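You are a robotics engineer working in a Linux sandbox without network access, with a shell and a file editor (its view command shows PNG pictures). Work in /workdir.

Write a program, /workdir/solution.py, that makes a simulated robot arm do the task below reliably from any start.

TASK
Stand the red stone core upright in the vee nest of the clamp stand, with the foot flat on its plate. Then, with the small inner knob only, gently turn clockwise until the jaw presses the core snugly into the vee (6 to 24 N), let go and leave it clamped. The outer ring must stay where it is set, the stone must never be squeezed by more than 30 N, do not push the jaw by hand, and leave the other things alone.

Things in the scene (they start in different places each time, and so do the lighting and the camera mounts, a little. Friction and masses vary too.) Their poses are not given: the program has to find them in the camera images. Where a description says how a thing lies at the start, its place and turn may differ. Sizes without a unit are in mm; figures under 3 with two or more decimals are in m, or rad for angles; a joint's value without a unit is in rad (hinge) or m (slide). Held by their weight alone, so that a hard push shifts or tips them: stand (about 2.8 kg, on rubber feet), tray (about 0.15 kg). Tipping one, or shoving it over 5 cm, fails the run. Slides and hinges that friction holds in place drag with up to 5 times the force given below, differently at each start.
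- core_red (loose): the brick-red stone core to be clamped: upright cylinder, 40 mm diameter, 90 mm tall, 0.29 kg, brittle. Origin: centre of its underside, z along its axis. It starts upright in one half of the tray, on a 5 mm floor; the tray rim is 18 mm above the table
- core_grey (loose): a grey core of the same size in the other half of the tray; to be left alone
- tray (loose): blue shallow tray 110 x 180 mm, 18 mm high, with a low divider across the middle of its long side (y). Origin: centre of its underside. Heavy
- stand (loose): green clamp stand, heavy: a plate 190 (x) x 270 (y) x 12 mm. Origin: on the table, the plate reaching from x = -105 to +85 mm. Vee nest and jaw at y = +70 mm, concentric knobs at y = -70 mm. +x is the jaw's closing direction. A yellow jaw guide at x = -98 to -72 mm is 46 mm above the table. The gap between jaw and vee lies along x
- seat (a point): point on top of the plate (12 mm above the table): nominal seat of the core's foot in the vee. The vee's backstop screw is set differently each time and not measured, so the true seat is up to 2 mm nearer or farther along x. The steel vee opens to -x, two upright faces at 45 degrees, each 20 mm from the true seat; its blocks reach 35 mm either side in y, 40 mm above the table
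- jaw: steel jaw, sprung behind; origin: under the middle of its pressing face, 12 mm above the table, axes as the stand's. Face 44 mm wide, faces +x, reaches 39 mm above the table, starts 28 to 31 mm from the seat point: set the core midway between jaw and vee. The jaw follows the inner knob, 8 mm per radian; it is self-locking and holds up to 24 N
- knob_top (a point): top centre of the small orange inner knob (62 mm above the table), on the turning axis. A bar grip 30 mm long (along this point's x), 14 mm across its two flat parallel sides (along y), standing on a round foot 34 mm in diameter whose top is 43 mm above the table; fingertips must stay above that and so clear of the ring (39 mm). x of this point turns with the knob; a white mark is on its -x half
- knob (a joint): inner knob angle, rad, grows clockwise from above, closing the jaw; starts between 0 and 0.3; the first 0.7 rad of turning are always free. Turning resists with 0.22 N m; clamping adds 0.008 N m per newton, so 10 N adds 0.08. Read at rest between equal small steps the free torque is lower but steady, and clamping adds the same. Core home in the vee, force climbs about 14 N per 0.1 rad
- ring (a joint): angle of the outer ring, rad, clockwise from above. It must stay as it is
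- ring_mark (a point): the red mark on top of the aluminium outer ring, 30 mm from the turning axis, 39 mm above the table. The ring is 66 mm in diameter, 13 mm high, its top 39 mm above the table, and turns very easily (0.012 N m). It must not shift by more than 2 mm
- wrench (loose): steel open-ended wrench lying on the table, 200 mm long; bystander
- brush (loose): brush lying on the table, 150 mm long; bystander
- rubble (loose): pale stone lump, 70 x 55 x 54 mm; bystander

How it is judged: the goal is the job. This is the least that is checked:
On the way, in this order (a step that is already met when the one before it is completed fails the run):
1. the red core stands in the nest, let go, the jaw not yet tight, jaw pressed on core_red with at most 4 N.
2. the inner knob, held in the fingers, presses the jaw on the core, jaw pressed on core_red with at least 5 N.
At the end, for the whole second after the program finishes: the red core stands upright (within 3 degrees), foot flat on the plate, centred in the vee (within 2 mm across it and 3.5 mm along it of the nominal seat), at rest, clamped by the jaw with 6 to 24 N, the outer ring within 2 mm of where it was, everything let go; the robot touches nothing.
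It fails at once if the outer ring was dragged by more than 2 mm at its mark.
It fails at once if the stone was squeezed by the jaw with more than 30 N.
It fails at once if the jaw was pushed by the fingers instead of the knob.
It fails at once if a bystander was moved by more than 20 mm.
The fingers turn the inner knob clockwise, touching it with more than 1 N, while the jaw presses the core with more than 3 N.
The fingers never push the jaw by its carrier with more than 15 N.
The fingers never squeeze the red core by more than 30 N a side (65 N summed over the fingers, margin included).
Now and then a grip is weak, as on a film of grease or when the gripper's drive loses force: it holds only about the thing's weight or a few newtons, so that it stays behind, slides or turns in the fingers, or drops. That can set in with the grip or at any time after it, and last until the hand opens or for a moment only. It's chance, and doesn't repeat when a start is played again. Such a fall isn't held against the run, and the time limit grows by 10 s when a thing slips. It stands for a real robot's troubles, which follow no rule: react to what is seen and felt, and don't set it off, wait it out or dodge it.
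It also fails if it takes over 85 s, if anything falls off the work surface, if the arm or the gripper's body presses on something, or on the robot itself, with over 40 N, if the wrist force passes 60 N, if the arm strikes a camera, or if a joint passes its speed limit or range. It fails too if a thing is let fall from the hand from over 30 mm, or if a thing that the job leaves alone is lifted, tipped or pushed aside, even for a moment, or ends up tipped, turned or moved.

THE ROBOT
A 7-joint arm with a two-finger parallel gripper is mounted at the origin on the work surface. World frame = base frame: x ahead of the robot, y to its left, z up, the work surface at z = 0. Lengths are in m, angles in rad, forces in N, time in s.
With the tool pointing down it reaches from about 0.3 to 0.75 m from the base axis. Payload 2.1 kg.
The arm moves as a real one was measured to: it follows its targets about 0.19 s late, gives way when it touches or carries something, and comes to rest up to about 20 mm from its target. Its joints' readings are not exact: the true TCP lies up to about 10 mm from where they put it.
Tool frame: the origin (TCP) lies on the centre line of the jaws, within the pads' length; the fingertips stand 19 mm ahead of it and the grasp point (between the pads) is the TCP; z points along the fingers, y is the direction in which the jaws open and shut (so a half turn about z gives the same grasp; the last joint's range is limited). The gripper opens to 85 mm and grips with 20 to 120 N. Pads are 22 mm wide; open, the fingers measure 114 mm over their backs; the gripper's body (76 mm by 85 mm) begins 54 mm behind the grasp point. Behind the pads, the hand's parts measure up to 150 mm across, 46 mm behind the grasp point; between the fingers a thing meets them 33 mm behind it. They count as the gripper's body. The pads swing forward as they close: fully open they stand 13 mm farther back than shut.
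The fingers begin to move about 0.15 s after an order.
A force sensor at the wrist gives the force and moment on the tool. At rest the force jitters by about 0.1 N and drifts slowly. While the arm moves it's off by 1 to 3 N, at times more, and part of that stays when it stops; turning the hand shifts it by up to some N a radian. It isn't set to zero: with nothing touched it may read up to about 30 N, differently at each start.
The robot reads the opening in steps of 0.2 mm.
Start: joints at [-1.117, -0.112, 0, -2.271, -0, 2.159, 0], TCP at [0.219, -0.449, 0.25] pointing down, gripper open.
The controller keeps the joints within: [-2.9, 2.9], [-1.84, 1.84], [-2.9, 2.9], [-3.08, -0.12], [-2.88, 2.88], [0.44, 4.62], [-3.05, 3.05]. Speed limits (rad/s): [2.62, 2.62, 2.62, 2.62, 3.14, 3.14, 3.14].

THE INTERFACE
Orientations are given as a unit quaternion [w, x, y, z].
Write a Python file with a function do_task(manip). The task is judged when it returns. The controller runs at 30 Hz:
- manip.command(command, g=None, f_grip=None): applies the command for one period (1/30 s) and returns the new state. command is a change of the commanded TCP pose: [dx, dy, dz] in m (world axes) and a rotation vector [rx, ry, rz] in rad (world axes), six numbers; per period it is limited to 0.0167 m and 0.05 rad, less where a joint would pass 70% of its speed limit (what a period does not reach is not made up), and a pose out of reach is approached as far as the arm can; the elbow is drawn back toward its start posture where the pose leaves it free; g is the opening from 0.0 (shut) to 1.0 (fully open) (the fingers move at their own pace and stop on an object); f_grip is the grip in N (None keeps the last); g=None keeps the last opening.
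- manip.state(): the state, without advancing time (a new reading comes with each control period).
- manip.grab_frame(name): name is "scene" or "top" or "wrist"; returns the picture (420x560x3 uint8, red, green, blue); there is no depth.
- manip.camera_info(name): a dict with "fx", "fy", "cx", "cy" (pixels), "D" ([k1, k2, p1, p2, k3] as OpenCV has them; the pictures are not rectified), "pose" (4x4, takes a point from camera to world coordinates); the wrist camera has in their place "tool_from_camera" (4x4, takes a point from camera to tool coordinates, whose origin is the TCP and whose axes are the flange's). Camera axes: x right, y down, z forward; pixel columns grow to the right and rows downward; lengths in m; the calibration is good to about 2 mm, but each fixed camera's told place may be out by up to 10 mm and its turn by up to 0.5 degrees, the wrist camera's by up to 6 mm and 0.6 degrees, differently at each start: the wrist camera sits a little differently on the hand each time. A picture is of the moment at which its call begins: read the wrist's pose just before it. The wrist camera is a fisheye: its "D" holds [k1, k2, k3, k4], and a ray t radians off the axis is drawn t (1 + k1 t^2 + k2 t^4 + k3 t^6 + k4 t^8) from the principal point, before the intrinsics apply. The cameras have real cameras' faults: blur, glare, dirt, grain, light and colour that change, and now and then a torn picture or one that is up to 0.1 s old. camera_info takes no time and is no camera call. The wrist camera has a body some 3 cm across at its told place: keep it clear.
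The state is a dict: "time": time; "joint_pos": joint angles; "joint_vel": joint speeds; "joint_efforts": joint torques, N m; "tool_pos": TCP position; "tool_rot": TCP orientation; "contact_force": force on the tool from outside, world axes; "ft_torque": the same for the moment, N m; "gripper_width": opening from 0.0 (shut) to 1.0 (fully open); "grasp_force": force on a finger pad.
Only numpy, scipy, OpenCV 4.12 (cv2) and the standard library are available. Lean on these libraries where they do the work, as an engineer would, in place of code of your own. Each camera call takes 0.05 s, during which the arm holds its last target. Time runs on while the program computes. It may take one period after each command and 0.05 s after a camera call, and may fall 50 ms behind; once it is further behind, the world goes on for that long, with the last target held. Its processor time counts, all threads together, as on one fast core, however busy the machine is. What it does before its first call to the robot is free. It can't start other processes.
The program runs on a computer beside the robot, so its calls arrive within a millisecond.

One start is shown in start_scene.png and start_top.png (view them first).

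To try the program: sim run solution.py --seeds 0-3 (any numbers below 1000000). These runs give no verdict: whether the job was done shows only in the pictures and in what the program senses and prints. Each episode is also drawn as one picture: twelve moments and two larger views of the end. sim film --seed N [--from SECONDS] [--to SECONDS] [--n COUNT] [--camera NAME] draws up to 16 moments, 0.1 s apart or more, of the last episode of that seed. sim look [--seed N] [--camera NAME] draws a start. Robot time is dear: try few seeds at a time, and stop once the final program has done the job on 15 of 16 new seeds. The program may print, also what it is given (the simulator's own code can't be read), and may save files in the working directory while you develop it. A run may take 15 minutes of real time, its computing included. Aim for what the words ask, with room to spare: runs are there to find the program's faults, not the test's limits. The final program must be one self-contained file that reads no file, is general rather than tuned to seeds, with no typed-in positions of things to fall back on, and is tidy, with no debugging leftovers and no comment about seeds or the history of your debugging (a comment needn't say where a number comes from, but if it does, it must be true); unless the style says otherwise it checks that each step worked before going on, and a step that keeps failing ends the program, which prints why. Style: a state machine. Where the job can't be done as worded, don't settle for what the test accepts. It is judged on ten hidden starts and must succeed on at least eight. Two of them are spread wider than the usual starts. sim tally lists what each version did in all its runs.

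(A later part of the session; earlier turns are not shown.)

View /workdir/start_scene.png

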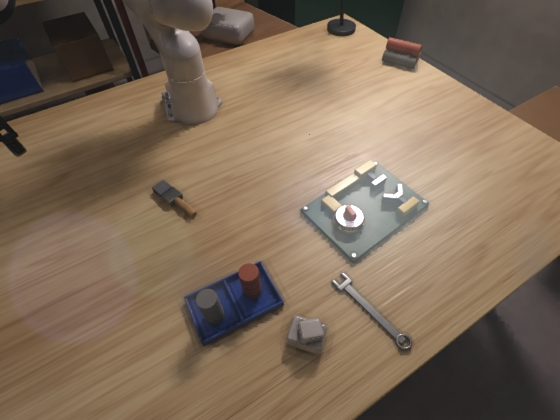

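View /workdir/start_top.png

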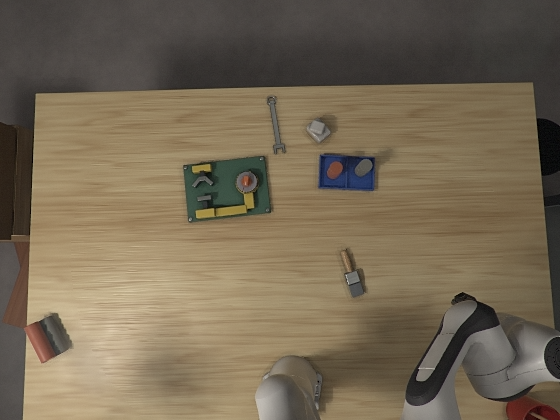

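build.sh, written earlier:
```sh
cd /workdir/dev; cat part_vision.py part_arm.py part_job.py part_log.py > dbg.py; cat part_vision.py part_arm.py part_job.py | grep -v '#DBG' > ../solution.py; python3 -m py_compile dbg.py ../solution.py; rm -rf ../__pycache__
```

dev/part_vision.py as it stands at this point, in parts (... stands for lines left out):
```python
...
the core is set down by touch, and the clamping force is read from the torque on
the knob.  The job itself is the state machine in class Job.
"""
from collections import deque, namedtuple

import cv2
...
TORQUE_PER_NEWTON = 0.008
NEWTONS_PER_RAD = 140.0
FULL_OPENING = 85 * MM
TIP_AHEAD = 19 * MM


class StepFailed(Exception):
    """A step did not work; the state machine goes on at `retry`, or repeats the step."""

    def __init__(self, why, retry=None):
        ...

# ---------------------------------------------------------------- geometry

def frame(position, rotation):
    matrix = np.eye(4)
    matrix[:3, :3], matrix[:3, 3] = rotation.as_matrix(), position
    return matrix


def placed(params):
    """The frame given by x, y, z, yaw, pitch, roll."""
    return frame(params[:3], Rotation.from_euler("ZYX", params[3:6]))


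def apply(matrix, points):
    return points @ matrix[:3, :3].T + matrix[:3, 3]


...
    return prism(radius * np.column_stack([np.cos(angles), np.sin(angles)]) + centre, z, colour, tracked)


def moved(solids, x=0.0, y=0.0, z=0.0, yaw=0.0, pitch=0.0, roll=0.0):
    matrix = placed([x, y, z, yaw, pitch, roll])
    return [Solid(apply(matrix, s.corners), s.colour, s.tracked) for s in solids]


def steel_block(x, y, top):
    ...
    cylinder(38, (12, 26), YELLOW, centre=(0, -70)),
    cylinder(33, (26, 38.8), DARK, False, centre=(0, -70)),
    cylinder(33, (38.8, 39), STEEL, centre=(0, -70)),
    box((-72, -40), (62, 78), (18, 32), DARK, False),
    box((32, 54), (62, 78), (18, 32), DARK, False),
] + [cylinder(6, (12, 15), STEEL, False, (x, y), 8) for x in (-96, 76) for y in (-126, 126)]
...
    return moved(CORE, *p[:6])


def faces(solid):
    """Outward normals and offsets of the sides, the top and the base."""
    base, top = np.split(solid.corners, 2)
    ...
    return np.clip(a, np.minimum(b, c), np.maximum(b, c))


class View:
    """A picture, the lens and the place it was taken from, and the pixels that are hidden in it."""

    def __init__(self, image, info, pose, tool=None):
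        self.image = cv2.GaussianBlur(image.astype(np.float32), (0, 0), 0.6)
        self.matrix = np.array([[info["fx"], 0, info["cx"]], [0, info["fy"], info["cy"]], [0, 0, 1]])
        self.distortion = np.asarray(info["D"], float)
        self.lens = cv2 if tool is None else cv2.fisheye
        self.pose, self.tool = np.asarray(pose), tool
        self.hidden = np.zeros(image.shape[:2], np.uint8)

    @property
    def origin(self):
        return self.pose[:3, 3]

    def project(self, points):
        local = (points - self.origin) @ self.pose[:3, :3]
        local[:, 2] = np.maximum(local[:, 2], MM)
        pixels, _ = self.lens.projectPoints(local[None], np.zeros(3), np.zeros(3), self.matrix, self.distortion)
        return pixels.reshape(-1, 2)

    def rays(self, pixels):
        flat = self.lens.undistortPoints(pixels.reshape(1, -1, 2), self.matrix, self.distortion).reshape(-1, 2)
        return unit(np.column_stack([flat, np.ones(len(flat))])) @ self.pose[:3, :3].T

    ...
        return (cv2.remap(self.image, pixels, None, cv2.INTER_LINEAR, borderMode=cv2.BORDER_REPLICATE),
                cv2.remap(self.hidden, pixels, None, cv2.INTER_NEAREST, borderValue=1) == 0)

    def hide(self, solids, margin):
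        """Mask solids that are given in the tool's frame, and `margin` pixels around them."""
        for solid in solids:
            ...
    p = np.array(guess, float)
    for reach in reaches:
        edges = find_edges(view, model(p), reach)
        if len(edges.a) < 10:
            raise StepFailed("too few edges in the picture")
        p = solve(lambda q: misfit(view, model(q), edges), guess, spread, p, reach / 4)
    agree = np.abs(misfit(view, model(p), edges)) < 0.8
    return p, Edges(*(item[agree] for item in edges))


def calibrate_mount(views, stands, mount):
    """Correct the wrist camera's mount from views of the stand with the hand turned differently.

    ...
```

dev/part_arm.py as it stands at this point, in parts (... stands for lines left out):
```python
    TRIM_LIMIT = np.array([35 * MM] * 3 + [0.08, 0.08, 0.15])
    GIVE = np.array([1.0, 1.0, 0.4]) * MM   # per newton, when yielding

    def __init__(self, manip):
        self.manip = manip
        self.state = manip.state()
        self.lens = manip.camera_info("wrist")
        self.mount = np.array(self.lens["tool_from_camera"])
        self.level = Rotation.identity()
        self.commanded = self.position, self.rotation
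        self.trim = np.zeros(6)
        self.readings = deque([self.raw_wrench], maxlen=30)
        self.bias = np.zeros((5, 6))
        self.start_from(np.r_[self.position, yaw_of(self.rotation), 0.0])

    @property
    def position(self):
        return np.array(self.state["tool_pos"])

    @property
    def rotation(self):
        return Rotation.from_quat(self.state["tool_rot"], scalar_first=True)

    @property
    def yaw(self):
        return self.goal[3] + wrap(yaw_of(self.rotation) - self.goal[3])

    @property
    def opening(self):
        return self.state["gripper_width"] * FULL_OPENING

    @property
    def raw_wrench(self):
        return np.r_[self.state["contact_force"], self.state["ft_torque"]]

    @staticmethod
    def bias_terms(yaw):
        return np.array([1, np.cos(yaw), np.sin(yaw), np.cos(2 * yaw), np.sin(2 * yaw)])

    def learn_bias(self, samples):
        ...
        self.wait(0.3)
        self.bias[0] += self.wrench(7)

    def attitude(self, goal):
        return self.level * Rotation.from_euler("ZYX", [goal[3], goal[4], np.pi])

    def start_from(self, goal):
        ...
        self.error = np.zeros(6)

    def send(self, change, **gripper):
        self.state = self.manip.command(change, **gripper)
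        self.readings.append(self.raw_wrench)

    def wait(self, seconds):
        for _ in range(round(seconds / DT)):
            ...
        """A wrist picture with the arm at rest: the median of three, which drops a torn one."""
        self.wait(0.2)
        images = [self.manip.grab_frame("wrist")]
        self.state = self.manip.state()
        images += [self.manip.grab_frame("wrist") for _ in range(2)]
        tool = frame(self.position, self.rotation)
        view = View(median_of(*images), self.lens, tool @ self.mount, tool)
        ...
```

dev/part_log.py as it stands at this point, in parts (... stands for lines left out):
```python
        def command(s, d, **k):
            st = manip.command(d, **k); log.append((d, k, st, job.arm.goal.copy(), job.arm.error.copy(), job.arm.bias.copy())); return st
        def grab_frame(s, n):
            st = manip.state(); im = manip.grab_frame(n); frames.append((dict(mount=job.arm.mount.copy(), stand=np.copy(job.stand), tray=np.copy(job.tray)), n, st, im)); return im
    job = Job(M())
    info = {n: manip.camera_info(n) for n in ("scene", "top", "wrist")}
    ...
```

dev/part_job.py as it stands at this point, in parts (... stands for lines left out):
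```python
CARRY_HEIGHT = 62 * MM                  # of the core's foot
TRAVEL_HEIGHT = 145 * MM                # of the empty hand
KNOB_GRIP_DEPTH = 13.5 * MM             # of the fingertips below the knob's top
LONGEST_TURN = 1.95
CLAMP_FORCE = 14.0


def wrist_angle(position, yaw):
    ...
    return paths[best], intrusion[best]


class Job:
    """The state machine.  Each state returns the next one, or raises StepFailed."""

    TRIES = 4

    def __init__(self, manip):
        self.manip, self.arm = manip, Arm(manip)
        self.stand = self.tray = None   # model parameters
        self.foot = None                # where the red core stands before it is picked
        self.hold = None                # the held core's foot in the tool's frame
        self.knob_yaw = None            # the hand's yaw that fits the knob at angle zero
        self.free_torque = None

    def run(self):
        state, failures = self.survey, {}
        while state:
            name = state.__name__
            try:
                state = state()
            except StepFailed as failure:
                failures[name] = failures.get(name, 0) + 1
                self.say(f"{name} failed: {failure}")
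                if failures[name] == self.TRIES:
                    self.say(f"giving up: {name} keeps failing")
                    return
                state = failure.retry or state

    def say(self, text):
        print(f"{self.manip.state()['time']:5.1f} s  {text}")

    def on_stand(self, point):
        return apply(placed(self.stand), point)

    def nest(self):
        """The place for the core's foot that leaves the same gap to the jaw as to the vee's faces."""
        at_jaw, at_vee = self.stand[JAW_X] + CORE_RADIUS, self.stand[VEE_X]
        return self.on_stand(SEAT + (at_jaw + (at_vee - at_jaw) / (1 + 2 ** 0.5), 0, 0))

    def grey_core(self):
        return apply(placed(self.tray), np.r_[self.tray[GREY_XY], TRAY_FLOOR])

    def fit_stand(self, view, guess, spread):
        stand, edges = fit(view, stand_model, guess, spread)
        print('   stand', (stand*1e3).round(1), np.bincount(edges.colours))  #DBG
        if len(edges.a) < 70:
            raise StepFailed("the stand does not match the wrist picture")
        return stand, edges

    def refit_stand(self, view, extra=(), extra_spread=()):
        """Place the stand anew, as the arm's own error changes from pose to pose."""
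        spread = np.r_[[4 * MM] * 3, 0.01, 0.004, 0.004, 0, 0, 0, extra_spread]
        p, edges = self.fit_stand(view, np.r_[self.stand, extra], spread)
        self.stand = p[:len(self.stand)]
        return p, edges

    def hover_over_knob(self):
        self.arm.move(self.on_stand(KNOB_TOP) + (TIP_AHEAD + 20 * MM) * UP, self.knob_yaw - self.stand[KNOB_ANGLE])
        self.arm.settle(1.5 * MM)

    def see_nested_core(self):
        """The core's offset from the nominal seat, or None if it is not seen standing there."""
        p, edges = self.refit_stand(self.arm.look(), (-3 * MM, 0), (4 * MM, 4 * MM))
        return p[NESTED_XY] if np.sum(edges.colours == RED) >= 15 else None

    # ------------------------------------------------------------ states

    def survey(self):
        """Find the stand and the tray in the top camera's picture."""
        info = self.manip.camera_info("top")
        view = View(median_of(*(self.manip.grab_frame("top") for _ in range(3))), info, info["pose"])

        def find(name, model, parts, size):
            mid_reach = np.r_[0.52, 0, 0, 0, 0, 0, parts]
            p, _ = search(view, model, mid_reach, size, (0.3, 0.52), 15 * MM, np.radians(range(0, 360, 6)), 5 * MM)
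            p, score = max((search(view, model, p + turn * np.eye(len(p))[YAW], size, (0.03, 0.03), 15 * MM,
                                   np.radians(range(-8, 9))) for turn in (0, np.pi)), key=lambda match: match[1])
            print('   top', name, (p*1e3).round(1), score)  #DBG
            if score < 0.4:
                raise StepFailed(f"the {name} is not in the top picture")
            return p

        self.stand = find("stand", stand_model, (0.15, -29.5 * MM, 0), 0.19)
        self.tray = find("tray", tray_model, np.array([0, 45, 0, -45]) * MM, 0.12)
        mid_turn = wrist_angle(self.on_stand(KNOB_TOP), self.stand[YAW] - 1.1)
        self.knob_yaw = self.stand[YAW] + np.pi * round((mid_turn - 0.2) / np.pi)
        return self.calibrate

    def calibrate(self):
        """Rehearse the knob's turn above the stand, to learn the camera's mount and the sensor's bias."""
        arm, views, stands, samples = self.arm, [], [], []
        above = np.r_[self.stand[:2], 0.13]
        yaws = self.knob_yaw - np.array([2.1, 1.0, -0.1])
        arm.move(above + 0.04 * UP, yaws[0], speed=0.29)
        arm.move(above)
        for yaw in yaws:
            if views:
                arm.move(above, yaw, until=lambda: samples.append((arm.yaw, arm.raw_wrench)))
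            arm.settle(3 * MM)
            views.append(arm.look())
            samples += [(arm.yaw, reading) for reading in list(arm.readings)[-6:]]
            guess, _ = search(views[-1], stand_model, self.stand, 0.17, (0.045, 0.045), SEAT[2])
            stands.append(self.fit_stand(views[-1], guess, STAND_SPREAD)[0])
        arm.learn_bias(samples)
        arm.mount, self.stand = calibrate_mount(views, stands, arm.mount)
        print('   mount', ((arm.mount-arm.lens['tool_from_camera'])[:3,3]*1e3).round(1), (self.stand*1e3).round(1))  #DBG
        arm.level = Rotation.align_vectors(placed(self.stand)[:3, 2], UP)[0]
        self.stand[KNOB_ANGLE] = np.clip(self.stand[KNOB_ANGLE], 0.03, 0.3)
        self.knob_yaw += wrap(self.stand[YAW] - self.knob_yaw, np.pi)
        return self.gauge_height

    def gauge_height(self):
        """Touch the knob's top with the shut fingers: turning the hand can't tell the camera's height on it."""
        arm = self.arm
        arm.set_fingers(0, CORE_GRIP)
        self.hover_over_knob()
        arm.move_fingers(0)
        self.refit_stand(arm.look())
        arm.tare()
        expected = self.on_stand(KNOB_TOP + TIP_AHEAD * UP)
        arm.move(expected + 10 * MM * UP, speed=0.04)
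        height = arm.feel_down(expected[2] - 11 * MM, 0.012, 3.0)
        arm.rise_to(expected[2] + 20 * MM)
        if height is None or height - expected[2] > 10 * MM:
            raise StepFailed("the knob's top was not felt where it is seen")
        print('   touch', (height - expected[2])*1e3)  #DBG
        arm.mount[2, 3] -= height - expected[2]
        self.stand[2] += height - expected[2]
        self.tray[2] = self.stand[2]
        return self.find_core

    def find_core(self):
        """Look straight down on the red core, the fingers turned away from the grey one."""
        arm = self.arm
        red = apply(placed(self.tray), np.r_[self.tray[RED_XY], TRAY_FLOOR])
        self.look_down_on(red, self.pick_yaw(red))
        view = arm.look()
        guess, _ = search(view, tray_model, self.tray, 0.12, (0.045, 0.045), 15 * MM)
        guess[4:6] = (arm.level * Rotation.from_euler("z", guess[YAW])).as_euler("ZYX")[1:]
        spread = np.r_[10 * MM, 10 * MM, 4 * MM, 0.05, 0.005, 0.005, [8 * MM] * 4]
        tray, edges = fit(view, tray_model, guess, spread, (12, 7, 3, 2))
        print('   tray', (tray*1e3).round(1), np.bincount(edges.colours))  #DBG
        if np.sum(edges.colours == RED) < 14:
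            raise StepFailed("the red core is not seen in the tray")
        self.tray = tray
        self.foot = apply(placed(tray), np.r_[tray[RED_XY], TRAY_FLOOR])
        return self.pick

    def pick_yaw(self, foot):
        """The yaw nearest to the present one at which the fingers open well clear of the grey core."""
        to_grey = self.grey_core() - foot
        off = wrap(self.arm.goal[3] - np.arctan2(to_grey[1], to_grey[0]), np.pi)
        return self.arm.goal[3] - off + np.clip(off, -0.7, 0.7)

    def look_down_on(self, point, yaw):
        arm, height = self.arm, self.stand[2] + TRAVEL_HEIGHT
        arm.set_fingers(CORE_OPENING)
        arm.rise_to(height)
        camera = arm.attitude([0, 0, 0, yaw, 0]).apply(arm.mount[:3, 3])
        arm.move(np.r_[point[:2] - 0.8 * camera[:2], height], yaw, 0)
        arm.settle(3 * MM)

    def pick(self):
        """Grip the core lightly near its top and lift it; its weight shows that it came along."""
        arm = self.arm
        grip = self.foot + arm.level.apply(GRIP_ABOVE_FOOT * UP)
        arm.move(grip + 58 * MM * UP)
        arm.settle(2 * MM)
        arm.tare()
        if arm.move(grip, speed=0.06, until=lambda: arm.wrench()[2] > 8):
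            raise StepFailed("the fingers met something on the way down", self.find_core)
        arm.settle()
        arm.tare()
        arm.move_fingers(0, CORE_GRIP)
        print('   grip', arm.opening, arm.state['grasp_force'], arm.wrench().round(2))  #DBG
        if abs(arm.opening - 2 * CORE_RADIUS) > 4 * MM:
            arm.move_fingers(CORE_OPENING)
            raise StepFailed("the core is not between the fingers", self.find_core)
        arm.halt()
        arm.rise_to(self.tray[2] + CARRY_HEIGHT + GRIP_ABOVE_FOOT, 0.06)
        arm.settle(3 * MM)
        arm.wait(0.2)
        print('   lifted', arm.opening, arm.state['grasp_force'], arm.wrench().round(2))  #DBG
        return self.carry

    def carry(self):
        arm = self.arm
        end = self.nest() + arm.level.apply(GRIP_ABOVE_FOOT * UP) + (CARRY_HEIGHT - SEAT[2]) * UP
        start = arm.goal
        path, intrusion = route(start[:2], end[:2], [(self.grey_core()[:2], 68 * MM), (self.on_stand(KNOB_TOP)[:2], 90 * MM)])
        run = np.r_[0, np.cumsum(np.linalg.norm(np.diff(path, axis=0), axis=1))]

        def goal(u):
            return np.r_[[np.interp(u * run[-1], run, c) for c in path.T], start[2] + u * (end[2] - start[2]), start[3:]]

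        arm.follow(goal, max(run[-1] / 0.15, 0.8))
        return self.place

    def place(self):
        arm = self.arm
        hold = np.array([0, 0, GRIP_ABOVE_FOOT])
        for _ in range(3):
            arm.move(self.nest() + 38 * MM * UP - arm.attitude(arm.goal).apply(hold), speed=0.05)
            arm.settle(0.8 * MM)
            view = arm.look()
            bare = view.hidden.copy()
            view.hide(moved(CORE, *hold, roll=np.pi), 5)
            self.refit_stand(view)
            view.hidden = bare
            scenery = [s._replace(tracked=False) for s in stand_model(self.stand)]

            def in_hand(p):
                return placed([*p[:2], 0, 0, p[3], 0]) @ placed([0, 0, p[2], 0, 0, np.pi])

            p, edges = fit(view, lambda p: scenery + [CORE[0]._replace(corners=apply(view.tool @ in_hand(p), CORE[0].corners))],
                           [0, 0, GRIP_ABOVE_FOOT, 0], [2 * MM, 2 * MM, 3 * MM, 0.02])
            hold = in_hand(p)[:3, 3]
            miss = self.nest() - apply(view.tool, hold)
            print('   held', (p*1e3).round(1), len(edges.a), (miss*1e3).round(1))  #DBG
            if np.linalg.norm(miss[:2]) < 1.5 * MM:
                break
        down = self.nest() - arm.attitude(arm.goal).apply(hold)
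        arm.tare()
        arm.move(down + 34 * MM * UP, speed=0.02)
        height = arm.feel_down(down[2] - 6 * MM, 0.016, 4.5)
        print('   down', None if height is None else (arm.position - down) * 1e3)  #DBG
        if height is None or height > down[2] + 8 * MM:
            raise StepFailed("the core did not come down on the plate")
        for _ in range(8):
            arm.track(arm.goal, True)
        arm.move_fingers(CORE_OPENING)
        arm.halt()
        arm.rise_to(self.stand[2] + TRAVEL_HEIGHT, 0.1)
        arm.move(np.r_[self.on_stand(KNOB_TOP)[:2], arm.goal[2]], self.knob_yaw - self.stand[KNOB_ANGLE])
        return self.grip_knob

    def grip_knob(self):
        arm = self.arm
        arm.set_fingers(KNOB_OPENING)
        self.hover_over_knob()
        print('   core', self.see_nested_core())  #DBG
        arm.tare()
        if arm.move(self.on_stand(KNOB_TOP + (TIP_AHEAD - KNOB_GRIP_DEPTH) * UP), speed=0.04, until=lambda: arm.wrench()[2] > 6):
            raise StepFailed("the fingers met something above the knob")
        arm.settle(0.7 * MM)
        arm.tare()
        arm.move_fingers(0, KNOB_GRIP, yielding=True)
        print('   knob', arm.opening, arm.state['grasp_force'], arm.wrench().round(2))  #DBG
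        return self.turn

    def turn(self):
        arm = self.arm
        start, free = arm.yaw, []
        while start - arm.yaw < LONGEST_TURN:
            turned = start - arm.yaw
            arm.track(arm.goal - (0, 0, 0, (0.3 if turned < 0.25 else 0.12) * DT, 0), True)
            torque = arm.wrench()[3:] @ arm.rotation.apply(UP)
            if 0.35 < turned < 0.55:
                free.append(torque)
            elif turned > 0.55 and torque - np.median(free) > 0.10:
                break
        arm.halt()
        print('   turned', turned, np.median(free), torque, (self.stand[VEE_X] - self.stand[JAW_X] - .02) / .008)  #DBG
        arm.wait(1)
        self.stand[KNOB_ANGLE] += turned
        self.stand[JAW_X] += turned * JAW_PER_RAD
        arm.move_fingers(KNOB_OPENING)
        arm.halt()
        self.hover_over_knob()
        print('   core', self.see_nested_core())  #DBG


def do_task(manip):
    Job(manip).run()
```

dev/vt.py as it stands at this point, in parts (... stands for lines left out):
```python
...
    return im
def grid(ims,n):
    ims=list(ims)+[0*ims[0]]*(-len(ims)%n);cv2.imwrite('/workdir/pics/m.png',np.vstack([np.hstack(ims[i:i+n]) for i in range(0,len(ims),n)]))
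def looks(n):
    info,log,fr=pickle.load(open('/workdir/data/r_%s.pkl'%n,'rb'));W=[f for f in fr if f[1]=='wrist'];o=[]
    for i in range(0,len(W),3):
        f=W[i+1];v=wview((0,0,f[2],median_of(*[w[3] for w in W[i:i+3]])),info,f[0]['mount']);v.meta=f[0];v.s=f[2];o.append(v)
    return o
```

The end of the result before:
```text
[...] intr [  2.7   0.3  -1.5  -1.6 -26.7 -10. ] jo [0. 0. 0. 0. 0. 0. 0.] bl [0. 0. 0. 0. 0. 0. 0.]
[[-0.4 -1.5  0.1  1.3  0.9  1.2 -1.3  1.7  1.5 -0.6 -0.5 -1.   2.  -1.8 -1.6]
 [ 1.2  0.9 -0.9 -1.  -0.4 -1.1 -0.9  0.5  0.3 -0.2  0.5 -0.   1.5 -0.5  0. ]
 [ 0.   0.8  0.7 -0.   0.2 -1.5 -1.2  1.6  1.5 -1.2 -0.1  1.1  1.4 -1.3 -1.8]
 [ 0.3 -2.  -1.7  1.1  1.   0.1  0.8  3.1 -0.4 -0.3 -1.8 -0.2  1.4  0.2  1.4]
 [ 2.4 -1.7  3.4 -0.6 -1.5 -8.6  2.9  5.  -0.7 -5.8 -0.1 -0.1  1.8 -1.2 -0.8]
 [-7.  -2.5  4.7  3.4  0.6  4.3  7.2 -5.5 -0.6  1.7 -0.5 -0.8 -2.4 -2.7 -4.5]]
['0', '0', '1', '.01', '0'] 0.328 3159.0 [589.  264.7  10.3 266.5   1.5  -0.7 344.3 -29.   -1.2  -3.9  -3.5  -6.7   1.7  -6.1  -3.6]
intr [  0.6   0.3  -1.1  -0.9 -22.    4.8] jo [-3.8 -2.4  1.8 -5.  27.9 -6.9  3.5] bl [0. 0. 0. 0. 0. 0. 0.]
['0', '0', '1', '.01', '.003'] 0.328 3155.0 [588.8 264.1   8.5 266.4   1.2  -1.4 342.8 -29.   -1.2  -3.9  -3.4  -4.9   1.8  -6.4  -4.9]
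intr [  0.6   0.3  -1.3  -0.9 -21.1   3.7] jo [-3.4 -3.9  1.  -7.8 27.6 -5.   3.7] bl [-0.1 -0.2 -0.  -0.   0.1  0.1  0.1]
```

```bash
cd /workdir/dev; python3 - <<'E'
def sub(s,pairs):
    for a,b in pairs:
        assert a in s,a; s=s.replace(a,b)
    return s
s=open('part_vision.py').read()
s=s[:s.index('def calibrate_mount')]+'''def redness(view):
    """How much redder each pixel is than the table, which fills most of the picture's middle."""
    red = tint(view.image)[..., 0]
    rows, columns = red.shape
    return red - np.median(red[rows // 8:rows // 2, columns // 4:-columns // 4])


def silhouette(view, solid):
    """The window of the picture that a solid falls in, and the solid's visible pixels there."""
    hull = cv2.convexHull(view.project(solid.corners).clip(0, 2000).round().astype(np.int32))
    x, y, width, height = cv2.boundingRect(hull)
    window = np.s_[y:y + height, x:x + width]
    hidden = view.hidden[window]
    mask = cv2.fillConvexPoly(np.zeros((height, width), np.uint8), hull - (x, y), 1)
    return window, mask[:hidden.shape[0], :hidden.shape[1]] > hidden


def reddest(view, cores, core_redness):
    """Which of the candidate cores best covers what is red, and the share of it that is red."""
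    votes = np.clip(4 * redness(view) / core_redness - 2, -1, 1)
    covered = [votes[window][mask] for window, mask in (silhouette(view, core) for core in cores)]
    best = int(np.argmax([v.sum() for v in covered]))
    return best, np.sum(covered[best] > 0) / max(len(covered[best]), 1)


class Calibration:
    """Corrections to the joints' readings (7), the wrist camera's mount (6) and its lens (4)."""

    SPREAD = np.r_[[0.006] * 4, [0.015] * 3, [3.5 * MM] * 3, [0.006] * 3, 0.7, 1.0, 1.0, 0.01]

    def __init__(self, info, values=np.zeros(len(SPREAD))):
        self.info, self.values = info, values
        self.joint_offsets = values[:7]
        self.mount = info["tool_from_camera"] @ placed(values[7:13])
        focal, cx, cy, k1 = values[13:]
        self.lens = {"fx": info["fx"] + focal, "fy": info["fy"] + focal, "cx": info["cx"] + cx,
                     "cy": info["cy"] + cy, "D": np.add(info["D"], (k1, 0, 0, 0))}

    def tool(self, joints):
        return tool_frame(joints + self.joint_offsets)

    def refined(self, sightings, stand, touch=None):
        """Fit the corrections and the stand to (view, edges) sightings of it from different poses.

        `touch` holds the joints' readings with the shut fingertips on the knob's top.
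        """
        def residuals(p):
            solids, trial = stand_model(p[:len(stand)]), Calibration(self.info, p[len(stand):])
            errors = [misfit(view.corrected_by(trial), solids, edges) for view, edges in sightings]
            if touch is not None:
                errors.append(np.full(10, (trial.tool(touch)[2, 3] - TIP_AHEAD - KNOB_TOP[2]) / MM))
            return np.concatenate(errors)

        on_table = np.array([1, 1, 0, 1, 0, 0, 1, 1, 1])
        prior = np.r_[stand * on_table, np.zeros_like(self.SPREAD)]
        p = np.r_[stand * on_table, self.values]
        for scale in (10, 0.6):
            p = solve(residuals, prior, np.r_[STAND_SPREAD * on_table, self.SPREAD], p, scale)
        print('   cal', (p*1e3).round(1), np.median(np.abs(residuals(p))).round(2))  #DBG
        if np.median(np.abs(residuals(p))) > 0.8:
            raise StepFailed("the views of the stand do not agree")
        return Calibration(self.info, p[len(stand):]), p[:len(stand)]
'''
a=s.index('class View:');b=s.index('    @property\n    def origin')
s=s[:a]+'''class View:
    """A picture, the lens and the place it was taken from, and the pixels that are hidden in it."""

    optics = cv2

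    def __init__(self, image):
        self.image = cv2.GaussianBlur(image.astype(np.float32), (0, 0), 0.6)
        self.hidden = np.zeros(image.shape[:2], np.uint8)
        self.matrix = self.distortion = self.pose = None

    def taken_with(self, lens, pose):
        self.matrix = np.array([[lens["fx"], 0, lens["cx"]], [0, lens["fy"], lens["cy"]], [0, 0, 1]])
        self.distortion, self.pose = np.asarray(lens["D"], float), np.asarray(pose)
        return self

'''+s[b:]
s=sub(s,[("self.lens.projectPoints","self.optics.projectPoints"),("self.lens.undistort","self.optics.undistort"),
('''    def hide(self, solids, margin):''','''
class WristView(View):
    """A view through the fisheye, placed by the joints' readings and a calibration."""

    optics = cv2.fisheye

    def __init__(self, image, joints):
        super().__init__(image)
        self.joints, self.tool = joints, None

    def corrected_by(self, calibration):
        self.tool = calibration.tool(self.joints)
        return self.taken_with(calibration.lens, self.tool @ calibration.mount)

    def hide(self, solids, margin):'''),
('''def frame(position, rotation):
    matrix = np.eye(4)
    matrix[:3, :3], matrix[:3, 3] = rotation.as_matrix(), position
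    return matrix


''',''),
('''    return frame(params[:3], Rotation.from_euler("ZYX", params[3:6]))
''','''    matrix = np.eye(4)
    matrix[:3, :3], matrix[:3, 3] = Rotation.from_euler("ZYX", params[3:6]).as_matrix(), params[:3]
    return matrix


def tool_frame(joints):
    matrix = np.eye(4)
    for (a, d, twist), angle in zip(LINKS, joints):
        ct, st, c, s = np.cos(np.radians(twist)), np.sin(np.radians(twist)), np.cos(angle), np.sin(angle)
        matrix = matrix @ [[c, -s, 0, a], [s * ct, c * ct, -st, -d * st], [s * st, c * st, ct, d * ct], [0, 0, 0, 1]]
    return matrix
'''),
("TIP_AHEAD = 19 * MM\n",'''TIP_AHEAD = 19 * MM
# The arm from base to TCP in modified Denavit-Hartenberg form: a, d, twist in degrees.
LINKS = [(0, 0.333, 0), (0, 0, -90), (0, 0.316, 90), (0.0825, 0, 90),
         (-0.0825, 0.384, -90), (0, 0, 90), (0.088, 0.2614, 90)]
'''),
('''def moved(solids, x=0.0, y=0.0, z=0.0, yaw=0.0, pitch=0.0, roll=0.0):
    matrix = placed([x, y, z, yaw, pitch, roll])
    return [Solid(apply(matrix, s.corners), s.colour, s.tracked) for s in solids]
''','''def transformed(solids, matrix):
    return [s._replace(corners=apply(matrix, s.corners)) for s in solids]


def moved(solids, x=0.0, y=0.0, z=0.0, yaw=0.0, pitch=0.0, roll=0.0):
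    return transformed(solids, placed([x, y, z, yaw, pitch, roll]))
'''),
("box((-72, -40), (62, 78)","box((-72, -30), (62, 78)"),
('''def faces(solid):''','''def in_hand(hold):
    """The held core's frame in the tool's, from its shift in x and y, its foot's reach and its swing."""
    x, y, reach, swing = hold
    return placed([x, y, 0, 0, swing, 0]) @ placed([0, 0, reach, 0, 0, np.pi])


def faces(solid):'''),
])
s=s.replace("box((-72, -30), (62, 78)","box((-72, -34), (62, 78)")
open('part_vision.py','w').write(s)

s=open('part_arm.py').read()
a=s.index('    def __init__');b=s.index('    @property\n    def yaw')
s=s[:a]+'''    def __init__(self, manip):
        self.manip = manip
        self.trim = np.zeros(6)
        self.bias = np.zeros((5, 6))
        self.readings = deque(maxlen=30)
        self.goal = np.zeros(5)
        self.adopt(Calibration(manip.camera_info("wrist")))

    def adopt(self, calibration):
        """Measure the pose by this calibration from now on, without moving."""
        self.calibration = calibration
        self.read(self.manip.state())
        self.start_from(np.r_[self.position, self.yaw, 0.0])
        self.commanded = self.position + self.trim[:3], Rotation.from_rotvec(self.trim[3:]) * self.rotation

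    def read(self, state):
        self.joints = np.array(state["joint_pos"])
        tool = self.calibration.tool(self.joints)
        self.position, self.rotation = tool[:3, 3], Rotation.from_matrix(tool[:3, :3])
        self.opening, self.grip = state["gripper_width"] * FULL_OPENING, state["grasp_force"]
        self.readings.append(np.r_[state["contact_force"], state["ft_torque"]])

'''+s[b:]
a=s.index('    @property\n    def opening');b=s.index('    @staticmethod\n    def bias_terms');s=s[:a]+s[b:]
a=s.index('        self.state = self.manip.state()\n        images +=')
s=s[:a]+'''        self.read(self.manip.state())
        images += [self.manip.grab_frame("wrist") for _ in range(2)]
        view = WristView(median_of(*images), self.joints).corrected_by(self.calibration)
        view.hide(hand_solids(self.opening), 5)
        return view
'''
s=sub(s,[('''    def attitude(self, goal):
        return self.level * Rotation''','''    @staticmethod
    def attitude(goal):
        return Rotation'''),('''        self.state = self.manip.command(change, **gripper)
        self.readings.append(self.raw_wrench)
''','''        self.read(self.manip.command(change, **gripper))
''')])
open('part_arm.py','w').write(s)
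s=open('part_log.py').read().replace("mount=job.arm.mount.copy()","cal=job.arm.calibration.values.copy(), hold=np.copy(job.hold), red=job.core_redness");open('part_log.py','w').write(s)

s=open('part_job.py').read()
s=s[:s.index('class Job:')]+'''class Job:
    """The state machine.  Each state returns the next one, or raises StepFailed."""

    TRIES = 4

    def __init__(self, manip):
        self.manip, self.arm = manip, Arm(manip)
        self.stand = self.tray = None   # model parameters
        self.sightings = []             # views of the stand, for the calibration
        self.core_redness = None
        self.foot = None                # where the red core was last known to be
        self.hold = None                # how it sits in the fingers, see in_hand()
        self.square_yaw = None          # the hand's yaw that is square to the stand
        self.free_torques = []          # the knob's torque before the jaw can press
        self.turned = 0.0               # the knob's turn so far
        self.clamping = 0.0             # the jaw's force, as last felt

    def run(self):
        state, failures = self.survey, Counter()
        while state:
            name = state.__name__
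            self.say(name)  #DBG
            try:
                state = state()
            except StepFailed as failure:
                failures[name] += 1
                self.say(f"{name} failed: {failure}")
                if failures[name] == self.TRIES:
                    self.say(f"giving up: {name} keeps failing")
                    return
                state = failure.retry or state

    def say(self, text):
        print(f"{self.manip.state()['time']:5.1f} s  {text}")

    # ------------------------------------------------------------ finding things

    def on_stand(self, point):
        return apply(placed(self.stand), point)

    def in_tray(self, which):
        return apply(placed(self.tray), np.r_[self.tray[which], TRAY_FLOOR])

    def nest(self):
        """The place for the core's foot, midway between the jaw and the vee."""
        return self.on_stand(SEAT + ((self.stand[JAW_X] + CORE_RADIUS + self.stand[VEE_X]) / 2, 0, 0))

    def floor_at(self, xy):
        """Height of the plate, the tray's floor or the table at this place."""
        x, y, _ = apply(np.linalg.inv(placed(self.stand)), np.r_[xy, 0])
        if -105 * MM < x < 85 * MM and abs(y) < 135 * MM:
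            return SEAT[2]
        x, y, _ = apply(np.linalg.inv(placed(self.tray)), np.r_[xy, 0])
        return TRAY_FLOOR if abs(x) < 55 * MM and abs(y) < 90 * MM else 0.0

    def scenery(self):
        solids = stand_model(self.stand) + tray_model(self.tray)
        return [s._replace(tracked=False) for s in solids if s.colour != RED]

    @staticmethod
    def fit_stand(view, guess, spread, reaches=(5, 3, 2)):
        stand, edges = fit(view, stand_model, guess, spread, reaches)
        print('   stand', (stand*1e3).round(1), np.bincount(edges.colours))  #DBG
        if len(edges.a) < 70:
            raise StepFailed("the stand does not match the wrist picture")
        return stand, edges

    def refit_stand(self, view):
        """Place the stand anew: a little of the arm's error remains, and changes from pose to pose."""
        self.stand, _ = self.fit_stand(view, self.stand, REFIT_SPREAD)

    def see_nested_core(self, expected_x):
        """The core's offset from the nominal seat."""
        view = self.arm.look()
        p, edges = self.fit_stand(view, np.r_[self.stand, expected_x, 0], np.r_[REFIT_SPREAD, 4 * MM, 4 * MM])
        _, share = reddest(view, stand_model(p)[-1:], self.core_redness)
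        print('   share', share)  #DBG
        if np.sum(edges.colours == RED) < 12 or share < 0.6:
            raise StepFailed("the core is not seen standing in the nest", self.find_lost_core)
        self.stand = p[:len(self.stand)]
        self.foot = self.on_stand(SEAT + np.r_[p[NESTED_XY], 0])
        return p[NESTED_XY]

    def see_held_core(self, view):
        """Measure how the core sits in the fingers: it may have slid down or swung."""
        def held(hold):
            return transformed(CORE, view.tool @ in_hand(hold))

        holds = [(0, 0, GRIP_ABOVE_FOOT + slid * MM, swing)
                 for slid in range(-8, 37, 4) for swing in np.linspace(-0.3, 0.3, 11)]
        best, share = reddest(view, [held(hold)[0] for hold in holds], self.core_redness)
        scenery = self.scenery()
        fits = [fit(view, lambda hold: scenery + held(hold), guess, (1.5 * MM, MM, 2 * MM, 0.025), (3, 2))
                for guess in (self.hold, np.array(holds[best]))]
        (as_before, edges_before), (shifted, edges_shifted) = fits
        changed = len(edges_shifted.a) > 1.5 * len(edges_before.a)
        self.hold = shifted if changed else as_before
        print('   held', np.round(holds[best],3), round(share,2), [((p*1e3).round(1), len(e.a)) for p, e in fits])  #DBG

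    def look_down_on(self, point):
        """A view from above, with the open fingers turned well clear of the grey core."""
        arm = self.arm
        yaw, to_grey = self.square_yaw, self.in_tray(GREY_XY) - point
        if np.linalg.norm(to_grey[:2]) < 0.13:
            off = wrap(yaw - np.arctan2(to_grey[1], to_grey[0]), np.pi)
            yaw += np.clip(off, -0.7, 0.7) - off
        if wrist_angle(point, yaw) < -2.6:
            yaw -= np.pi
        arm.set_fingers(CORE_OPENING)
        arm.rise_to(TRAVEL_HEIGHT)
        camera = arm.attitude([0, 0, 0, yaw, 0]).apply(arm.calibration.mount[:3, 3])
        arm.move(np.r_[point[:2] - 0.8 * camera[:2], TRAVEL_HEIGHT], yaw, 0)
        arm.settle(4 * MM)
        return arm.look()

    def hover_over_knob(self):
        above, yaw = self.on_stand(KNOB_TOP) + (TIP_AHEAD + 22 * MM) * UP, self.square_yaw - self.stand[KNOB_ANGLE]
        if np.linalg.norm(above[:2] - self.arm.goal[:2]) > 20 * MM:
            self.arm.move(np.r_[above[:2], self.arm.goal[2]], yaw)
        self.arm.move(above, yaw)
        self.arm.settle(2 * MM)

    def holding_core(self):
        return abs(self.arm.opening - 2 * CORE_RADIUS) < 4 * MM

    def require_core(self):
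        self.foot = np.r_[self.arm.position[:2], self.floor_at(self.arm.position[:2])]
        if not self.holding_core():
            raise StepFailed("the core is not in the fingers", self.find_lost_core)

    # ------------------------------------------------------------ states

'''+s[s.index('    def survey'):s.index('    def calibrate')].replace('knob_yaw','square_yaw')+'''    def calibrate(self):
        """Rehearse the knob's turn above the stand, to learn the arm's, camera's and sensor's errors."""
        arm, samples, self.sightings = self.arm, [], []
        stations = [(self.on_stand(np.array(place)), self.square_yaw + turn) for place, turn in
                    (((-0.01, -0.02, 0.135), -2.1), ((0.03, 0.0, 0.13), -1.0), ((0.01, 0.06, 0.125), 0.1))]
        arm.move(stations[0][0] + 0.03 * UP, stations[0][1], speed=0.29)
        arm.move(*stations[0])
        for place, yaw in stations:
            arm.move(place, yaw, until=lambda: samples.append((arm.yaw, arm.readings[-1])))
            arm.settle(4 * MM)
            view = arm.look()
            samples += [(arm.yaw, reading) for reading in list(arm.readings)[-6:]]
            guess, _ = search(view, stand_model, self.stand, 0.17, (0.045, 0.045), SEAT[2])
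            stand, _ = self.fit_stand(view, guess, STAND_SPREAD, (7, 5, 3, 2))
            self.sightings.append((view, find_edges(view, stand_model(stand), 2)))
        arm.learn_bias(samples)
        calibration, self.stand = arm.calibration.refined(self.sightings, stand)
        arm.adopt(calibration)
        self.square_yaw += wrap(self.stand[YAW] - self.square_yaw, np.pi)
        return self.gauge_height

    def gauge_height(self):
        """Touch the knob's top with the shut fingers: no view tells how high the camera sits on the hand."""
        arm = self.arm
        arm.set_fingers(KNOB_OPENING, CORE_GRIP)
        self.hover_over_knob()
        view = arm.look()
        self.refit_stand(view)
        arm.move_fingers(0)
        arm.tare()
        expected = self.on_stand(KNOB_TOP) + TIP_AHEAD * UP
        arm.move(expected + 13 * MM * UP, speed=0.03)
        height = arm.feel_down(expected[2] - 12 * MM, 0.014, 2.5)
        touch = arm.joints
        arm.rise_to(TRAVEL_HEIGHT)
        if height is None or height > expected[2] + 11 * MM:
            raise StepFailed("the knob's top was not felt where it is seen")
        print('   touch', (height - expected[2])*1e3)  #DBG
        sightings = self.sightings + [(view, find_edges(view, stand_model(self.stand), 2))]
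        arm.wait(0.2)
        calibration, self.stand = arm.calibration.refined(sightings, self.stand, touch)
        arm.adopt(calibration)
        self.stand[KNOB_ANGLE] = np.clip(self.stand[KNOB_ANGLE], 0.03, 0.3)
        self.tray[:2] += self.stand[:2] - self.surveyed_stand
        return self.find_core

    def find_core(self):
        """Fit the tray and both cores to a view from above."""
        view = self.look_down_on(self.in_tray(RED_XY))
        guess, _ = search(view, tray_model, self.tray, 0.12, (0.045, 0.045), 15 * MM)
        spread = np.r_[10 * MM, 10 * MM, 1.5 * MM, 0.05, 0.003, 0.003, [8 * MM] * 4]
        tray, edges = fit(view, tray_model, guess, spread, (12, 7, 3, 2))
        window, mask = silhouette(view, tray_model(tray)[-1])
        self.core_redness = np.median(redness(view)[window][mask])
        print('   tray', (tray*1e3).round(1), np.bincount(edges.colours), self.core_redness)  #DBG
        if np.sum(edges.colours == RED) < 14 or not self.core_redness > 0.05:
            raise StepFailed("the red core is not seen in the tray")
        self.tray = tray
        self.foot = self.in_tray(RED_XY)
        return self.pick

    def find_lost_core(self):
        """Look for the core standing near the place where it was last known to be."""
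        self.arm.move_fingers(CORE_OPENING)
        view = self.look_down_on(self.foot)
        foot = self.foot
        for reach, step in ((96, 12), (9, 3)):
            shifts = np.mgrid[-reach:reach + 1:step, -reach:reach + 1:step].reshape(2, -1).T * MM
            feet = [np.r_[xy, self.floor_at(xy)] for xy in foot[:2] + shifts]
            best, share = reddest(view, [moved(CORE, *place)[0] for place in feet], self.core_redness)
            foot = feet[best]
        scenery, aimed_at = self.scenery(), self.foot
        foot, edges = fit(view, lambda p: scenery + moved(CORE, *p), foot, (4 * MM, 4 * MM, MM), (4, 2))
        print('   lost', (foot*1e3).round(1), share, len(edges.a))  #DBG
        if share > 0.5:
            self.foot = foot
        if share < 0.85 or len(edges.a) < 14 or np.linalg.norm(foot - aimed_at) > 0.04:
            raise StepFailed("the core is not seen standing upright below the camera")
        return self.pick

    def pick(self):
        """Grip the core lightly near its top and lift it."""
        arm = self.arm
        grip = self.foot + GRIP_ABOVE_FOOT * UP
        arm.move(grip + 58 * MM * UP)
        arm.settle(3 * MM)
        arm.tare()
        if arm.move(grip, speed=0.055, until=lambda: arm.wrench()[2] > 7):
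            raise StepFailed("the fingers met something on the way down", self.find_lost_core)
        arm.settle()
        arm.move_fingers(0, CORE_GRIP)
        self.require_core()
        self.hold = np.array([0, 0, GRIP_ABOVE_FOOT, 0])
        arm.halt()
        arm.rise_to(CARRY_HEIGHT + GRIP_ABOVE_FOOT, 0.055)
        arm.settle(4 * MM)
        view = arm.look()
        print('   lifted', arm.opening, arm.grip, arm.wrench().round(2))  #DBG
        self.require_core()
        self.see_held_core(view)
        return self.carry

    def carry(self):
        """Take the core to the nest, low over the table and around the grey core and the knobs."""
        arm = self.arm
        start = arm.goal
        end = np.r_[self.nest()[:2], CARRY_HEIGHT + self.hold[2], self.square_yaw, 0]
        obstacles = [(self.in_tray(GREY_XY)[:2], 68 * MM), (self.on_stand(KNOB_TOP)[:2], 90 * MM)]
        path, intrusion = route(start[:2], end[:2], obstacles)
        run = np.r_[0, np.cumsum(np.linalg.norm(np.diff(path, axis=0), axis=1))]

        def goal(u):
            return np.r_[[np.interp(u * run[-1], run, column) for column in path.T], (start + u * (end - start))[2:]]

        arm.follow(goal, max(run[-1] / 0.14, abs(end[3] - start[3]) / 0.85, 0.6), lambda: not self.holding_core())
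        self.require_core()
        return self.aim

    def aim(self):
        """Just above the nest, measure the core's foot against the stand in one picture."""
        arm = self.arm
        arm.move(self.nest() + 40 * MM * UP - arm.attitude(arm.goal).apply(in_hand(self.hold)[:3, 3]), speed=0.03)
        arm.settle(2 * MM)
        view = arm.look()
        self.require_core()
        self.see_held_core(view)
        view.hide(transformed(CORE, in_hand(self.hold)), 3)
        self.refit_stand(view)
        return self.set_down

    def set_down(self):
        """Lower the core until the plate takes its weight, and let go."""
        arm = self.arm
        down = self.nest() - arm.attitude(arm.goal).apply(in_hand(self.hold)[:3, 3])
        arm.tare()
        arm.move(down + 35 * MM * UP, speed=0.012)
        arm.settle(1.2 * MM)
        height = arm.feel_down(down[2] - 9 * MM, 0.018, 0.8 * CORE_WEIGHT)
        print('   down', height, ((arm.position - down) * 1e3).round(1))  #DBG
        self.require_core()
        if height is None or height > down[2] + 8 * MM:
            arm.rise_to(down[2] + 40 * MM, 0.04)
            raise StepFailed("the core did not come down on the plate", self.aim)
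        arm.wait(0.15)
        print('   rest', arm.wrench().round(2), ((arm.position - down) * 1e3).round(1))  #DBG
        arm.move_fingers(CORE_OPENING)
        arm.halt()
        arm.rise_to(TRAVEL_HEIGHT, 0.08)
        return self.check_nest

    def check_nest(self):
        """Off the vee's middle the core could wedge on one face."""
        self.arm.settle(4 * MM)
        _, across = self.see_nested_core((self.stand[JAW_X] + CORE_RADIUS + self.stand[VEE_X]) / 2)
        if abs(across) > 1.7 * MM:
            raise StepFailed(f"the core stands {across / MM:.1f} mm off the vee's middle", self.pick)
        return self.grip_knob

    def grip_knob(self):
        """Grip the bar with the fingertips well above its foot and the ring."""
        arm = self.arm
        arm.set_fingers(KNOB_OPENING)
        self.hover_over_knob()
        self.refit_stand(arm.look())
        arm.tare()
        grip = self.on_stand(KNOB_TOP) + (TIP_AHEAD - KNOB_GRIP_DEPTH) * UP
        if arm.move(grip, speed=0.028, until=lambda: arm.wrench()[2] > 5):
            raise StepFailed("the fingers met something above the knob")
        arm.settle(0.8 * MM)
        arm.tare()
        arm.move_fingers(0, KNOB_GRIP, yielding=True)
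        print('   knob', arm.opening, arm.grip, arm.wrench().round(2), ((arm.position-grip)*1e3).round(1))  #DBG
        if not 9 * MM < arm.opening < 16 * MM:
            arm.move_fingers(KNOB_OPENING)
            raise StepFailed("the bar is not flat between the fingers")
        return self.turn_knob

    def turn_knob(self):
        """Turn clockwise, slowly near the end, until the torque has risen by the clamping force's share."""
        arm = self.arm
        last_yaw, width, trouble = arm.yaw, arm.opening, None
        while not trouble:
            to_go = (self.stand[VEE_X] - CORE_RADIUS - self.stand[JAW_X]) / JAW_PER_RAD
            rate = np.interp(to_go, (0.15, 0.45), (0.08, 0.22))
            arm.track(arm.goal - (0, 0, 0, rate * DT, 0), yielding=True)
            step, last_yaw = last_yaw - arm.yaw, arm.yaw
            self.turned += step
            self.stand[[KNOB_ANGLE, JAW_X]] += step, step * JAW_PER_RAD
            torque = -arm.wrench()[3:] @ arm.rotation.apply(UP)
            if arm.opening > width + 1.5 * MM:
                trouble = "the bar is turning in the fingers"
            elif to_go < -0.5:
                trouble = "the jaw does not meet the core"
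            elif self.turned > FREE_TURN:
                self.clamping = (torque - np.percentile(self.free_torques, 35)) / TORQUE_PER_NEWTON
                if self.clamping > CLAMP_FORCE:
                    break
            elif self.turned > 0.1:
                self.free_torques.append(torque)
        arm.halt()
        print('   turned', round(self.turned,3), 'to go', round(to_go,3), 'free', np.percentile(self.free_torques or [0], 35), self.clamping)  #DBG
        arm.move_fingers(KNOB_OPENING)
        arm.halt()
        if trouble:
            raise StepFailed(trouble, self.grip_knob)
        return self.verify

    def verify(self):
        """Draw back and see that the core sits in the vee."""
        self.arm.rise_to(TRAVEL_HEIGHT, 0.08)
        self.arm.move(np.r_[self.foot[:2], TRAVEL_HEIGHT], self.square_yaw)
        self.arm.settle(4 * MM)
        along, across = self.see_nested_core(self.stand[VEE_X])
        if abs(along) > 3.5 * MM or abs(across) > 2 * MM:
            raise StepFailed(f"the core is clamped {along / MM:.1f} mm along and {across / MM:.1f} mm across the seat")
        self.say(f"done: clamped with about {self.clamping:.0f} N, "
                 f"{along / MM:.1f} mm along and {across / MM:.1f} mm across the seat")
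        return None


def do_task(manip):
    Job(manip).run()
'''
s=sub(s,[("LONGEST_TURN = 1.95\n","FREE_TURN = 0.55\n"),("CLAMP_FORCE = 14.0","CLAMP_FORCE = 14.0\nREFIT_SPREAD = np.r_[[3 * MM] * 3, 0.01, 0.002, 0.002, 0, 0, 0]"),("        self.tray[:2] += self.stand[:2] - self.surveyed_stand\n","")])
open('part_job.py','w').write(s)
s=open('part_vision.py').read()
s=sub(s,[("import deque, namedtuple","import Counter, deque, namedtuple"),('''        if len(edges.a) < 10:
            raise StepFailed("too few edges in the picture")
''','''        if len(edges.a) < 5:
            return p, edges
''')]);open('part_vision.py','w').write(s)
s=open('vt.py').read();s=s[:s.index('def looks')]+'''def looks(n):
    info,log,fr=pickle.load(open('/workdir/data/r_%s.pkl'%n,'rb'));W=[f for f in fr if f[1]=='wrist'];o=[]
    for i in range(0,len(W),3):
        f=W[i+1];im=median_of(*[w[3] for w in W[i:i+3]]);v=WristView(im,f[2]['joint_pos']).corrected_by(Calibration(info['wrist'],f[0]['cal']));v.hide(hand_solids(f[2]['gripper_width']*.085),5);v.raw=im;v.meta=f[0];v.s=f[2];o.append(v)
    return o
''';open('vt.py','w').write(s)
E
sh build.sh; cd ..; sim run dev/dbg.py --seeds 0-3
```

```text
seed 0: stopped at 0.15 s: the program stopped with an error, or used up its computing time (0.15 s)
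  peaks (forces smoothed over 0.04 s; joint_speed as a share of its limit): {'wrist_N': 0.04, 'joint_speed': 0.0}
  printed:
    Traceback (most recent call last):
      File "/workdir/dev/dbg.py", line 1051, in do_task
        try: job.run()
             ~~~~~~~^^
      File "/workdir/dev/dbg.py", line 685, in run
        state = state()
      File "/workdir/dev/dbg.py", line 797, in survey
        view = View(median_of(*(self.manip.grab_frame("top") for _ in range(3))), info, info["pose"])
    TypeError: View.__init__() takes 2 positional arguments but 4 were given
      0.0 s  survey
    data/r_73828.pkl
seed 1: stopped at 0.15 s: the program stopped with an error, or used up its computing time (0.15 s)
  peaks (forces smoothed over 0.04 s; joint_speed as a share of its limit): {'wrist_N': 0.04, 'joint_speed': 0.0}
  printed:
    Traceback (most recent call last):
      File "/workdir/dev/dbg.py", line 1051, in do_task
        try: job.run()
             ~~~~~~~^^
      File "/workdir/dev/dbg.py", line 685, in run
        state = state()
      File "/workdir/dev/dbg.py", line 797, in survey
        view = View(median_of(*(self.manip.grab_frame("top") for _ in range(3))), info, info["pose"])
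    TypeError: View.__init__() takes 2 positional arguments but 4 were given
      0.0 s  survey
    data/r_49297.pkl
seed 2: stopped at 0.15 s: the program stopped with an error, or used up its computing time (0.15 s)
  peaks (forces smoothed over 0.04 s; joint_speed as a share of its limit): {'wrist_N': 0.04, 'joint_speed': 0.0}
  printed:
    Traceback (most recent call last):
      File "/workdir/dev/dbg.py", line 1051, in do_task
        try: job.run()
             ~~~~~~~^^
      File "/workdir/dev/dbg.py", line 685, in run
        state = state()
      File "/workdir/dev/dbg.py", line 797, in survey
        view = View(median_of(*(self.manip.grab_frame("top") for _ in range(3))), info, info["pose"])
    TypeError: View.__init__() takes 2 positional arguments but 4 were given
      0.0 s  survey
    data/r_98656.pkl
seed 3: stopped at 0.15 s: the program stopped with an error, or used up its computing time (0.15 s)
  peaks (forces smoothed over 0.04 s; joint_speed as a share of its limit): {'wrist_N': 0.04, 'joint_speed': 0.0}
  printed:
    Traceback (most recent call last):
      File "/workdir/dev/dbg.py", line 1051, in do_task
        try: job.run()
             ~~~~~~~^^
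      File "/workdir/dev/dbg.py", line 685, in run
        state = state()
      File "/workdir/dev/dbg.py", line 797, in survey
        view = View(median_of(*(self.manip.grab_frame("top") for _ in range(3))), info, info["pose"])
    TypeError: View.__init__() takes 2 positional arguments but 4 were given
      0.0 s  survey
    data/r_24299.pkl
4 run
```

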